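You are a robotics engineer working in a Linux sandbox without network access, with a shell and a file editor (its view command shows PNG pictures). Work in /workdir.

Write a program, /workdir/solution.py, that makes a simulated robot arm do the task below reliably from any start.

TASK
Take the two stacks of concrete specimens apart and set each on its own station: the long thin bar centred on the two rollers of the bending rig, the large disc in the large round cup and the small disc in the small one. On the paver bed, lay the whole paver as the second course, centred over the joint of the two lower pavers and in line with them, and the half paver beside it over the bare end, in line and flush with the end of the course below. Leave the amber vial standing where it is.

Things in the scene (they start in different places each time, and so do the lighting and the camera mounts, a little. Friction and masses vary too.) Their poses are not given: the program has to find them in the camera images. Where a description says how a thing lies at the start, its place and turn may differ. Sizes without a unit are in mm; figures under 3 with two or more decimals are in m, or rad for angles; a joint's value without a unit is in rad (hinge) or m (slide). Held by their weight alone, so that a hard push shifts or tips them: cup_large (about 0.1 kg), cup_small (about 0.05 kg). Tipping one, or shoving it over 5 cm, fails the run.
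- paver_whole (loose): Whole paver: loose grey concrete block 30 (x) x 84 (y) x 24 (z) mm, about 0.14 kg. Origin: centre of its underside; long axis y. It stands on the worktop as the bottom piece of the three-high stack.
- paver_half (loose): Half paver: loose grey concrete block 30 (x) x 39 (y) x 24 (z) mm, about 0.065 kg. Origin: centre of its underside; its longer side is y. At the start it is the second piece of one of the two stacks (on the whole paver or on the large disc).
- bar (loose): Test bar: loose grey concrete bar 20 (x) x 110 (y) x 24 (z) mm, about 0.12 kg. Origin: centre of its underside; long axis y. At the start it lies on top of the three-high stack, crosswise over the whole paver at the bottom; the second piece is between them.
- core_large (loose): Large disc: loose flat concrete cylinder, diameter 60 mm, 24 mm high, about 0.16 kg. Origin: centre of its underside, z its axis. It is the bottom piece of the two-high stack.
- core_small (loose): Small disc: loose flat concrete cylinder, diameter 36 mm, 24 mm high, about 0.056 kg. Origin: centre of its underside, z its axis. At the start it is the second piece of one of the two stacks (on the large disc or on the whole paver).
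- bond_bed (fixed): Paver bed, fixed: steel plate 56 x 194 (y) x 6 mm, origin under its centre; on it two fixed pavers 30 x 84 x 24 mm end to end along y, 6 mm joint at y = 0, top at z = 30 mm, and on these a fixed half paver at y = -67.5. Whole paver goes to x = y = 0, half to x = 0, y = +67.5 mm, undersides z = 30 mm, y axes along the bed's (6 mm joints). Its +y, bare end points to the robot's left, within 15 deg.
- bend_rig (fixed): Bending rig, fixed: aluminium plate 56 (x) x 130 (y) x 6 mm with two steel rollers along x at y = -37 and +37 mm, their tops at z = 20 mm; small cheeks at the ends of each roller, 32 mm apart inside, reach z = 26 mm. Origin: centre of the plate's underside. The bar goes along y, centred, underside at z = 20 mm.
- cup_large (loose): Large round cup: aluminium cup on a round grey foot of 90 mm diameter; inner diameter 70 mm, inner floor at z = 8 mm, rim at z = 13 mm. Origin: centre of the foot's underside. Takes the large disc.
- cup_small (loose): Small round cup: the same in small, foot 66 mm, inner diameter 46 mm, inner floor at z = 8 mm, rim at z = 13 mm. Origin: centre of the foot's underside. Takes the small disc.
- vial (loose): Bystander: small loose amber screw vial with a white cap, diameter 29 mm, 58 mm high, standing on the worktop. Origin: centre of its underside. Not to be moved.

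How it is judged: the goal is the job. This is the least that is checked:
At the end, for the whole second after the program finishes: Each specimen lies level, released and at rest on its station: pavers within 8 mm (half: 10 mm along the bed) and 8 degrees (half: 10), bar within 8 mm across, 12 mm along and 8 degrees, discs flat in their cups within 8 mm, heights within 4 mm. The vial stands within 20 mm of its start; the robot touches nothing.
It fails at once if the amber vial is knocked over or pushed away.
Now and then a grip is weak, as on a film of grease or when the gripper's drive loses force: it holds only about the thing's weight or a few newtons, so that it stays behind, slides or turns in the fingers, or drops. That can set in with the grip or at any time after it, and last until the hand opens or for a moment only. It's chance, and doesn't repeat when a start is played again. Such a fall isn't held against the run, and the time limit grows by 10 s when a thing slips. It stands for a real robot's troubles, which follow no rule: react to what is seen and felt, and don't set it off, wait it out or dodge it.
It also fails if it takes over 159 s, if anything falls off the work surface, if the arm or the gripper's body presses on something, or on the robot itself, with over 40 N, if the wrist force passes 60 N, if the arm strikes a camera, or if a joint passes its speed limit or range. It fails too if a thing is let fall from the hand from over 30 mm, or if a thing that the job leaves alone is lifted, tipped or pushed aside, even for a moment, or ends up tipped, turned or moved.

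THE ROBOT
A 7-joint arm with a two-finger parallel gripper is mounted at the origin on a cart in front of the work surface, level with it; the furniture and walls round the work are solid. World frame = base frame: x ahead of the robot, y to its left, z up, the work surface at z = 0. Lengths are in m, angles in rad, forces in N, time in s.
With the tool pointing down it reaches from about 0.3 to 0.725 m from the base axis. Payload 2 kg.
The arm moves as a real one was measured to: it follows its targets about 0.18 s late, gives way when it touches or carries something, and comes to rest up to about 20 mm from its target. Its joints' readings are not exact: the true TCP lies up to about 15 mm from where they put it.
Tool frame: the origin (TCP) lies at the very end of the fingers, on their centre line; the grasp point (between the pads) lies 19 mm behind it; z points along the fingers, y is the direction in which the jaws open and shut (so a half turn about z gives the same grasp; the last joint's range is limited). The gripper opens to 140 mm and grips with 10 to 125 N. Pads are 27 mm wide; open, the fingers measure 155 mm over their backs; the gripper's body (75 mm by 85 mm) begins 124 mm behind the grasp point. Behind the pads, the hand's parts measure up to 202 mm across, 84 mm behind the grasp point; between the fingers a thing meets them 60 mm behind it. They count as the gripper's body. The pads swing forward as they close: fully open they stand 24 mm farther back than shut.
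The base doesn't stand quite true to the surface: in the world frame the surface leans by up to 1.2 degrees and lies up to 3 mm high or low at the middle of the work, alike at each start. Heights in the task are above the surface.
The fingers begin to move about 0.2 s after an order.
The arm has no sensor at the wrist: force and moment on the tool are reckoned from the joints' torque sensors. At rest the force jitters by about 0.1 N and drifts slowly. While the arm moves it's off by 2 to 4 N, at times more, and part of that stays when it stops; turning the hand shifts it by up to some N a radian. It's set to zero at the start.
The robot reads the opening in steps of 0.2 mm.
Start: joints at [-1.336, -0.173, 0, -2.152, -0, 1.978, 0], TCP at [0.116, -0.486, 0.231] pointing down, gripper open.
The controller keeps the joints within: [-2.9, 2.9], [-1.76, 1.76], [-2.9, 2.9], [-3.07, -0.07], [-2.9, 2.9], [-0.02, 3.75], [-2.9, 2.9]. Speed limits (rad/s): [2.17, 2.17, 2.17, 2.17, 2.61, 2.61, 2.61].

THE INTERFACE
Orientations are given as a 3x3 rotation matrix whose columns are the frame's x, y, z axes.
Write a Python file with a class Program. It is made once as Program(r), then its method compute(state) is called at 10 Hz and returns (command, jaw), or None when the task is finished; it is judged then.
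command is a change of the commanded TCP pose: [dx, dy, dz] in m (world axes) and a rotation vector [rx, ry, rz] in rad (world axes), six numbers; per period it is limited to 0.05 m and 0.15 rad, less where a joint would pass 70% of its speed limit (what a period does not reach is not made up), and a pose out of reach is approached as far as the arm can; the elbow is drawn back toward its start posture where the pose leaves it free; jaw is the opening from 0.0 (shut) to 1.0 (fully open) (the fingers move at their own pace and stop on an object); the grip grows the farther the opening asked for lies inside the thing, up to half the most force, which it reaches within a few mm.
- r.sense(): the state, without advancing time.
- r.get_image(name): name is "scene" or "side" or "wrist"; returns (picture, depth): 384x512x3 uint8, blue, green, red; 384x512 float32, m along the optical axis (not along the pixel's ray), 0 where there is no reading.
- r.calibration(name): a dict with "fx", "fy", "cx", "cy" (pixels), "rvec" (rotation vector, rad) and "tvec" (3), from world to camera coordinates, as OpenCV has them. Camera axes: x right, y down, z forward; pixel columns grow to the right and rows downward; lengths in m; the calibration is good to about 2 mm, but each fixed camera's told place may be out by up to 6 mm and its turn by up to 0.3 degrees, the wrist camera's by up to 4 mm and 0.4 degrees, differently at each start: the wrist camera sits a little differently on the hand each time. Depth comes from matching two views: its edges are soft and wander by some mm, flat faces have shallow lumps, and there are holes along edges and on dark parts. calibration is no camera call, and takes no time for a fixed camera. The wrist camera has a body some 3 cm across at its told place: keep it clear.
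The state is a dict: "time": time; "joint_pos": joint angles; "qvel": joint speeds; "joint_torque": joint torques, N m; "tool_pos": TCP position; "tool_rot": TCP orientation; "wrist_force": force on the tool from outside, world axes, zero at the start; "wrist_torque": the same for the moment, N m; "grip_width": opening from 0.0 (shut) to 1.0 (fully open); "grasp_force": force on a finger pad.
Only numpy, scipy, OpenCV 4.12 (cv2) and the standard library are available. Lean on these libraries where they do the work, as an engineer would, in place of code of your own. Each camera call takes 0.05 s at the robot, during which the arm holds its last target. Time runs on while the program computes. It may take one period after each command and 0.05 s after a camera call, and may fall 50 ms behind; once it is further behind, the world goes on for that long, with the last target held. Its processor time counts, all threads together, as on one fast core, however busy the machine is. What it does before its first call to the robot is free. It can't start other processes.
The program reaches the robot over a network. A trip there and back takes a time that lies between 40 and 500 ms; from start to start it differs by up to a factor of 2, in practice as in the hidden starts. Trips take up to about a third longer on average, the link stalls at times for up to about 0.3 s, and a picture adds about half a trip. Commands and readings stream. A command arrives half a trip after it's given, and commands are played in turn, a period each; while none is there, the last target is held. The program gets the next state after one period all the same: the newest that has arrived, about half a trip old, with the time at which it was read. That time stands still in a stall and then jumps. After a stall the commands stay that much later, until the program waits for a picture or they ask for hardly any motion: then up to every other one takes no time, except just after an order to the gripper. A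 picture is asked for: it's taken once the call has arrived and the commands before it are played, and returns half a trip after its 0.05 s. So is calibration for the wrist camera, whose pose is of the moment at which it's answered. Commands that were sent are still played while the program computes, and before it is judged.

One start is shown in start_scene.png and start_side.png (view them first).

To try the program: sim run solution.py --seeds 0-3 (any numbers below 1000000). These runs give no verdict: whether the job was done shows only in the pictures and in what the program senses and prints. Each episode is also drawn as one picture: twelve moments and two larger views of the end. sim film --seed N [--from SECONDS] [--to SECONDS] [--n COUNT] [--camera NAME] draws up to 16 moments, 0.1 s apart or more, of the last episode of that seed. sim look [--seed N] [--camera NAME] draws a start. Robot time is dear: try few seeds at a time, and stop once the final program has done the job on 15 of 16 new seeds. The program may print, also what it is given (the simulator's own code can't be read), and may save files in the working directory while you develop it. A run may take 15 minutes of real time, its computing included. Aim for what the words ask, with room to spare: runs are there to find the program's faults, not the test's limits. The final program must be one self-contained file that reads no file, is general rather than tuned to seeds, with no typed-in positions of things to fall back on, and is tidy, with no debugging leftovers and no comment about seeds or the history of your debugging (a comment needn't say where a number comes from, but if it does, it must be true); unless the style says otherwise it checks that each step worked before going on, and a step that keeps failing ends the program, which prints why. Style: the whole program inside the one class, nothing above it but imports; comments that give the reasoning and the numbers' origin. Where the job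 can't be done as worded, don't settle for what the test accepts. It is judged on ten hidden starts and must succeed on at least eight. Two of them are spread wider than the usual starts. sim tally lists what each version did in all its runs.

```bash
cd /workdir; ls -la; sim --help; nproc; python3 -c "import sys;print(sys.version)"; pip list 2>/dev/null
```

View /workdir/start_scene.png

View /workdir/start_side.png

```text
total 548
drwxr-xr-x  3 agent agent   4096 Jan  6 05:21 .
drwxr-xr-x 23 root  root    4096 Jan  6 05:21 ..
drwxr-xr-x  2 agent agent   4096 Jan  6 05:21 pics
-rw-r--r--  1 agent agent 236621 Jan  1  1970 start_scene.png
-rw-r--r--  1 agent agent 308519 Jan  1  1970 start_side.png
usage: sim [-h] {run,look,film,tally} ...

positional arguments:
  {run,look,film,tally}

options:
  -h, --help            show this help message and exit
4
3.13.15 (main, Aug  5 2026, 12:25:43) [GCC 15.3.0]
```

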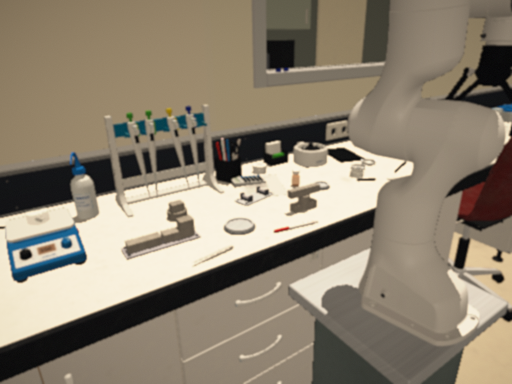

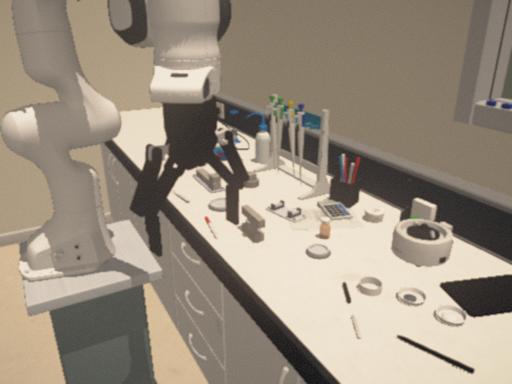

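```bash
cd /workdir; for c in run look film tally; do sim $c --help; done; ls pics; python3 -c "import cv2,scipy,numpy;print(cv2.__version__,scipy.__version__,numpy.__version__)"; python3 -c "import matplotlib"; sim tally
```

```text
usage: sim run [-h] [--seeds SEEDS] [--film] program

positional arguments:
  program

options:
  -h, --help     show this help message and exit
  --seeds SEEDS
  --film
usage: sim look [-h] [--seed SEED] [--camera CAMERA]

options:
  -h, --help       show this help message and exit
  --seed SEED
  --camera CAMERA
usage: sim film [-h] [--seed SEED] [--from START] [--to STOP] [--n N]
                [--camera CAMERA]

options:
  -h, --help       show this help message and exit
  --seed SEED
  --from START
  --to STOP
  --n N
  --camera CAMERA
usage: sim tally [-h] [program]

positional arguments:
  program

options:
  -h, --help  show this help message and exit
4.12.0 1.16.1 2.3.5
no runs yet
Traceback (most recent call last):
  File "<string>", line 1, in <module>
    import matplotlib
ModuleNotFoundError: No module named 'matplotlib'
```

```bash
cd /workdir; for s in 1 2 3 4; do sim look --seed $s; done; sim look --seed 1 --camera wrist; sim look --seed 1 --camera foo; ls pics
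```

```text
picture: /workdir/pics/look_1.png
picture: /workdir/pics/look_2.png
picture: /workdir/pics/look_3.png
picture: /workdir/pics/look_4.png
picture: /workdir/pics/look_5.png
look_1.png
look_2.png
look_3.png
look_4.png
look_5.png
refused: cameras: scene, side, wrist
```

```bash
cd /workdir; python3 -c "
import cv2,numpy as np
im=[cv2.imread(f'pics/look_{i}.png') for i in range(1,6)]
print([i.shape for i in im])
cv2.imwrite('m.png',np.vstack([np.hstack(im[:2]),np.hstack(im[2:4])]))"
```

View /workdir/m.png

View /workdir/pics/look_5.png

```text
[(384, 512, 3), (384, 512, 3), (384, 512, 3), (384, 512, 3), (384, 512, 3)]
```

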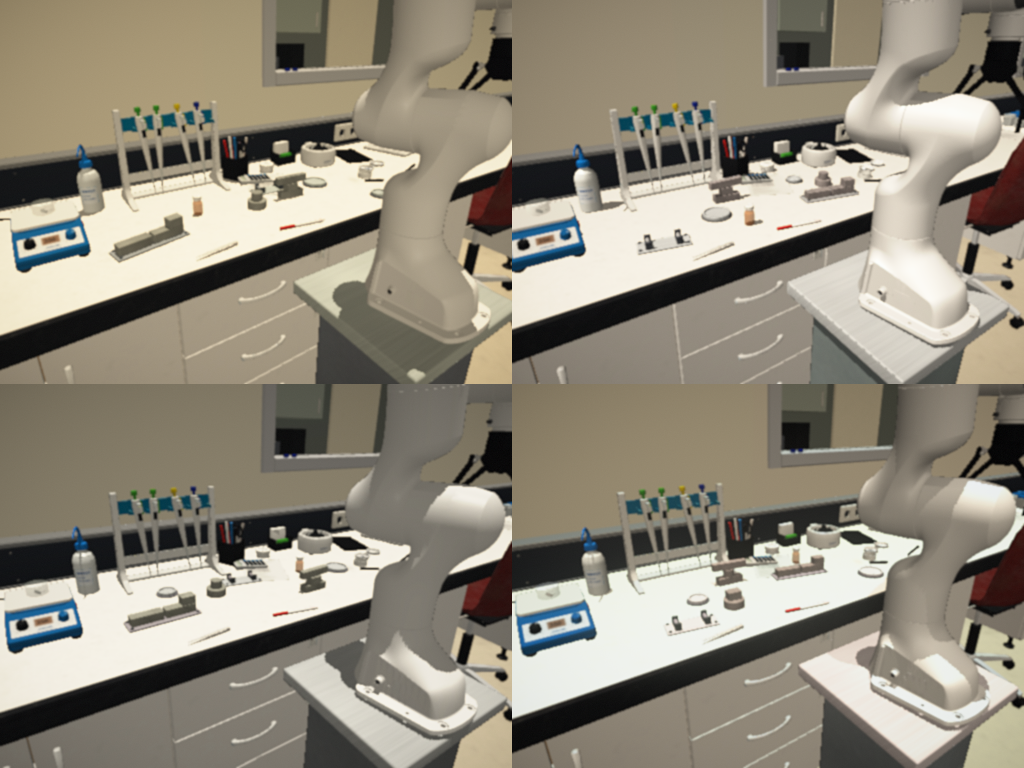

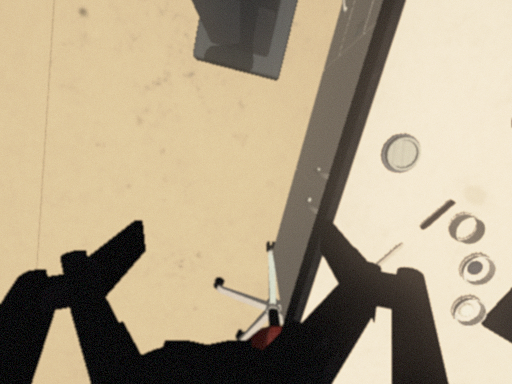

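```bash
cd /workdir; mkdir -p data; cat > probe.py <<'E'
import numpy as np, cv2, pickle, time
from scipy.spatial.transform import Rotation as Ro
np.set_printoptions(precision=4,suppress=True,linewidth=200)
class Program:
    def __init__(s,r):
        s.r=r; s.g=s.run(); s.log=[]; s.shots=[]
    def compute(s,st):
        s.st=st
        try: c=next(s.g)
        except StopIteration:
            pickle.dump((s.log,s.shots),open('data/probe_%d.pkl'%int(time.time()*10),'wb')); return None
        s.log.append((st,s.p.copy(),s.R.copy(),c))
        return c
    def shot(s,n):
        t0=s.r.sense()['time']
        im,d=s.r.get_image(n); t1=s.r.sense()['time'];c=s.r.calibration(n); st=s.r.sense()
        s.shots.append((n,im,d,c,st))
        print(n,t0,t1,st['time'],st['tool_pos'],s.p,st['joint_pos'],st['wrist_force'])
    def move(s,p,R,v=0.3,w=1.0,wait=10):
        p0,R0=s.p.copy(),s.R.copy(); rv=Ro.from_matrix(R@R0.T).as_rotvec()
        n=int(np.ceil(15*max(np.linalg.norm(p-p0)/v,np.linalg.norm(rv)/w,0.2)))
        for i in range(1,n+1):
            u=i/n;u=u*u*(3-2*u)
            q=p0+(p-p0)*u; Q=Ro.from_rotvec(rv*u).as_matrix()@R0
            c=np.r_[q-s.p,Ro.from_matrix(Q@s.R.T).as_rotvec()]; s.p,s.R=q,Q
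            yield c,s.jaw
        for i in range(wait): yield np.zeros(6),s.jaw
    def run(s):
        s.p=np.array(s.st['tool_pos']);s.R=np.array(s.st['tool_rot']);s.jaw=1.0
        print(s.st)
        for n in ['scene','side','wrist']:
            s.shot(n);print(s.shots[-1][3])
        c=s.shots[-1][3];Rc=Ro.from_rotvec(np.ravel(c['rvec'])).as_matrix();pc=-Rc.T@np.ravel(c['tvec'])
        print('cam in tool',s.R.T@(pc-s.p),s.R.T@Rc.T)
        R0=s.R.copy()
        def rot(a): return Ro.from_rotvec([0,0,a]).as_matrix()@R0
        for p,a in [((.42,-.28,.30),1.336),((.45,0,.30),1.336),((.42,.28,.30),1.336)]:
            yield from s.move(np.array(p),rot(a)); s.shot('wrist')
        s.shot('scene');s.shot('side')
        for p,a in [((.48,.2,.15),1.336),((.48,0,.15),1.336),((.48,-.2,.15),1.336)]:
            yield from s.move(np.array(p),rot(a)); s.shot('wrist')
        for j in [0.5,0.25,0.0]:
            s.jaw=j
            for i in range(15): yield np.zeros(6),s.jaw
            s.shot('wrist')
        s.jaw=.5
        for p,a in [((.48,-.2,.15),1.336-1.2),((.48,-.2,.15),1.336+1.2)]:
            yield from s.move(np.array(p),rot(a),wait=20); s.shot('wrist')
E
sim run probe.py --seeds 1; ls data
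```

```text
seed 1: ran (35.68 s)
  peaks (forces smoothed over 0.04 s; joint_speed as a share of its limit): {'wrist_N': 1.45, 'joint_speed': 0.38}
  printed:
    {'time': 0.0, 'joint_pos': array([-1.3359, -0.1744, -0.    , -2.1554,  0.    ,  1.9783, -0.    ]), 'qvel': array([-0.0013,  0.0002,  0.0012,  0.0008,  0.0008,  0.0007,  0.0006]), 'joint_torque': array([ -0.5473, -25.7326,  -0.8147,  24.2682,   0.6384,   2.6602,  -0.0366]), 'tool_pos': array([ 0.116 , -0.4849,  0.23  ]), 'tool_rot': array([[ 0.2327, -0.9726, -0.0006],
           [-0.9725, -0.2327,  0.0025],
           [-0.0026, -0.    , -1.    ]]), 'wrist_force': array([0., 0., 0.]), 'wrist_torque': array([ 0.0046, -0.0106,  0.0031]), 'grasp_force': 0.0, 'grip_width': 1.0001499999999999}
    scene 0.0 0.1833 0.1833 [ 0.116  -0.4849  0.23  ] [ 0.116  -0.4849  0.23  ] [-1.3359 -0.1744 -0.     -2.1554 -0.      1.9783 -0.    ] [-0.0128  0.0468  0.0295]
    {'fx': 370.7602862476905, 'fy': 370.7602862476905, 'cx': 261.8162627799488, 'cy': 188.74842378268667, 'rvec': array([ 1.039 , -1.9429,  1.3328]), 'tvec': array([0.2811, 0.1947, 0.7369])}
    side 0.1833 0.475 0.475 [ 0.116  -0.4849  0.23  ] [ 0.116  -0.4849  0.23  ] [-1.336  -0.1744 -0.     -2.1554 -0.      1.9783  0.    ] [-0.0872  0.0113 -0.0353]
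    {'fx': 439.74368276395955, 'fy': 439.74368276395955, 'cx': 256.941038458913, 'cy': 197.73822572831511, 'rvec': array([ 1.9329, -0.5001,  0.3364]), 'tvec': array([-0.4436,  0.1222,  1.1347])}
    wrist 0.475 0.7333 0.875 [ 0.116  -0.4849  0.23  ] [ 0.116  -0.4849  0.23  ] [-1.3359 -0.1744 -0.     -2.1554  0.      1.9783 -0.    ] [-0.2366 -0.0263 -0.0692]
    {'fx': 267.9498919596412, 'fy': 267.9498919596412, 'cx': 252.61892371212576, 'cy': 194.3907373473382, 'rvec': array([-2.8792, -0.3396, -0.0401]), 'tvec': array([-0.0131, -0.515 ,  0.3404])}
    cam in tool [-0.0815 -0.0135 -0.2244] [[ 0.0001  0.9698  0.2438]
     [-1.     -0.0001  0.001 ]
     [ 0.001  -0.2438  0.9698]]
    wrist 3.9667 4.2583 4.4 [ 0.4199 -0.2771  0.2953] [ 0.42 -0.28  0.3 ] [-0.762  -0.202   0.161  -2.0171  0.0371  1.8295 -0.5985] [ 0.5271  7.4543 -0.9544]
    wrist 6.9167 7.1917 7.3333 [0.4525 0.0032 0.2993] [0.45 0.   0.3 ] [-0.2785 -0.3559  0.2352 -2.1476  0.0993  1.8017 -0.0992] [ 1.9733  6.6735 -0.0858]
    wrist 9.8417 10.125 10.2667 [0.4114 0.277  0.2958] [0.42 0.28 0.3 ] [ 0.2559 -0.2111  0.2986 -2.0132  0.0757  1.8032  0.512 ] [2.0535 5.7456 0.4136]
    scene 10.2667 10.5167 10.5167 [0.4114 0.277  0.2957] [0.42 0.28 0.3 ] [ 0.257  -0.2109  0.2973 -2.0132  0.0756  1.8032  0.5121] [2.1046 5.7342 0.972 ]
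    side 10.5167 10.7917 10.7917 [0.4114 0.277  0.2957] [0.42 0.28 0.3 ] [ 0.257  -0.2109  0.2973 -2.0132  0.0756  1.8032  0.5121] [2.1849 5.6717 0.9196]
    wrist 12.7917 13.05 13.2167 [0.4755 0.2024 0.1463] [0.48 0.2  0.15] [ 0.2984 -0.0312  0.0966 -2.2134  0.0185  2.1664  0.4035] [1.9889 5.5067 1.5265]
    wrist 15.3167 15.5333 15.7417 [0.4807 0.0035 0.146 ] [0.48 0.   0.15] [ 0.1088 -0.1316 -0.1035 -2.3285 -0.0084  2.1769  0.029 ] [ 1.8448  6.7091 -0.4526]
    wrist 17.8333 18.1167 18.2667 [ 0.4745 -0.1962  0.1474] [ 0.48 -0.2   0.15] [-0.2044 -0.0561 -0.1851 -2.2424 -0.0143  2.1858 -0.3678] [1.6301 7.6406 0.4151]
    wrist 19.7667 20.05 20.1917 [ 0.4743 -0.1971  0.1477] [ 0.48 -0.2   0.15] [-0.2762 -0.0561 -0.1136 -2.2423 -0.0143  2.1858 -0.3678] [1.604  6.4492 0.0588]
    wrist 21.7 21.9833 22.125 [ 0.4741 -0.1977  0.1478] [ 0.48 -0.2   0.15] [-0.3176 -0.0561 -0.0724 -2.2423 -0.0143  2.1858 -0.3684] [1.6787 5.9538 0.3154]
    wrist 23.625 23.8917 24.0417 [ 0.474  -0.198   0.1479] [ 0.48 -0.2   0.15] [-0.3414 -0.0561 -0.0487 -2.2423 -0.0143  2.1858 -0.3688] [2.0429 6.4164 0.6407]
    wrist 27.8417 28.1167 28.275 [ 0.473  -0.2004  0.1479] [ 0.48 -0.2   0.15] [-0.376  -0.056  -0.0189 -2.2423 -0.0138  2.1858  0.7869] [ 1.878   1.2059 -1.2036]
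    wrist 33.875 34.1417 34.3083 [ 0.4735 -0.1988  0.1475] [ 0.48 -0.2   0.15] [-0.376  -0.0553 -0.0154 -2.2423 -0.0138  2.1858 -1.5701] [-3.7975  9.2485 -0.04  ]
seed 1 drawn, picture: /workdir/pics/film_1_1.png
1 run
probe_17992129742.pkl
```

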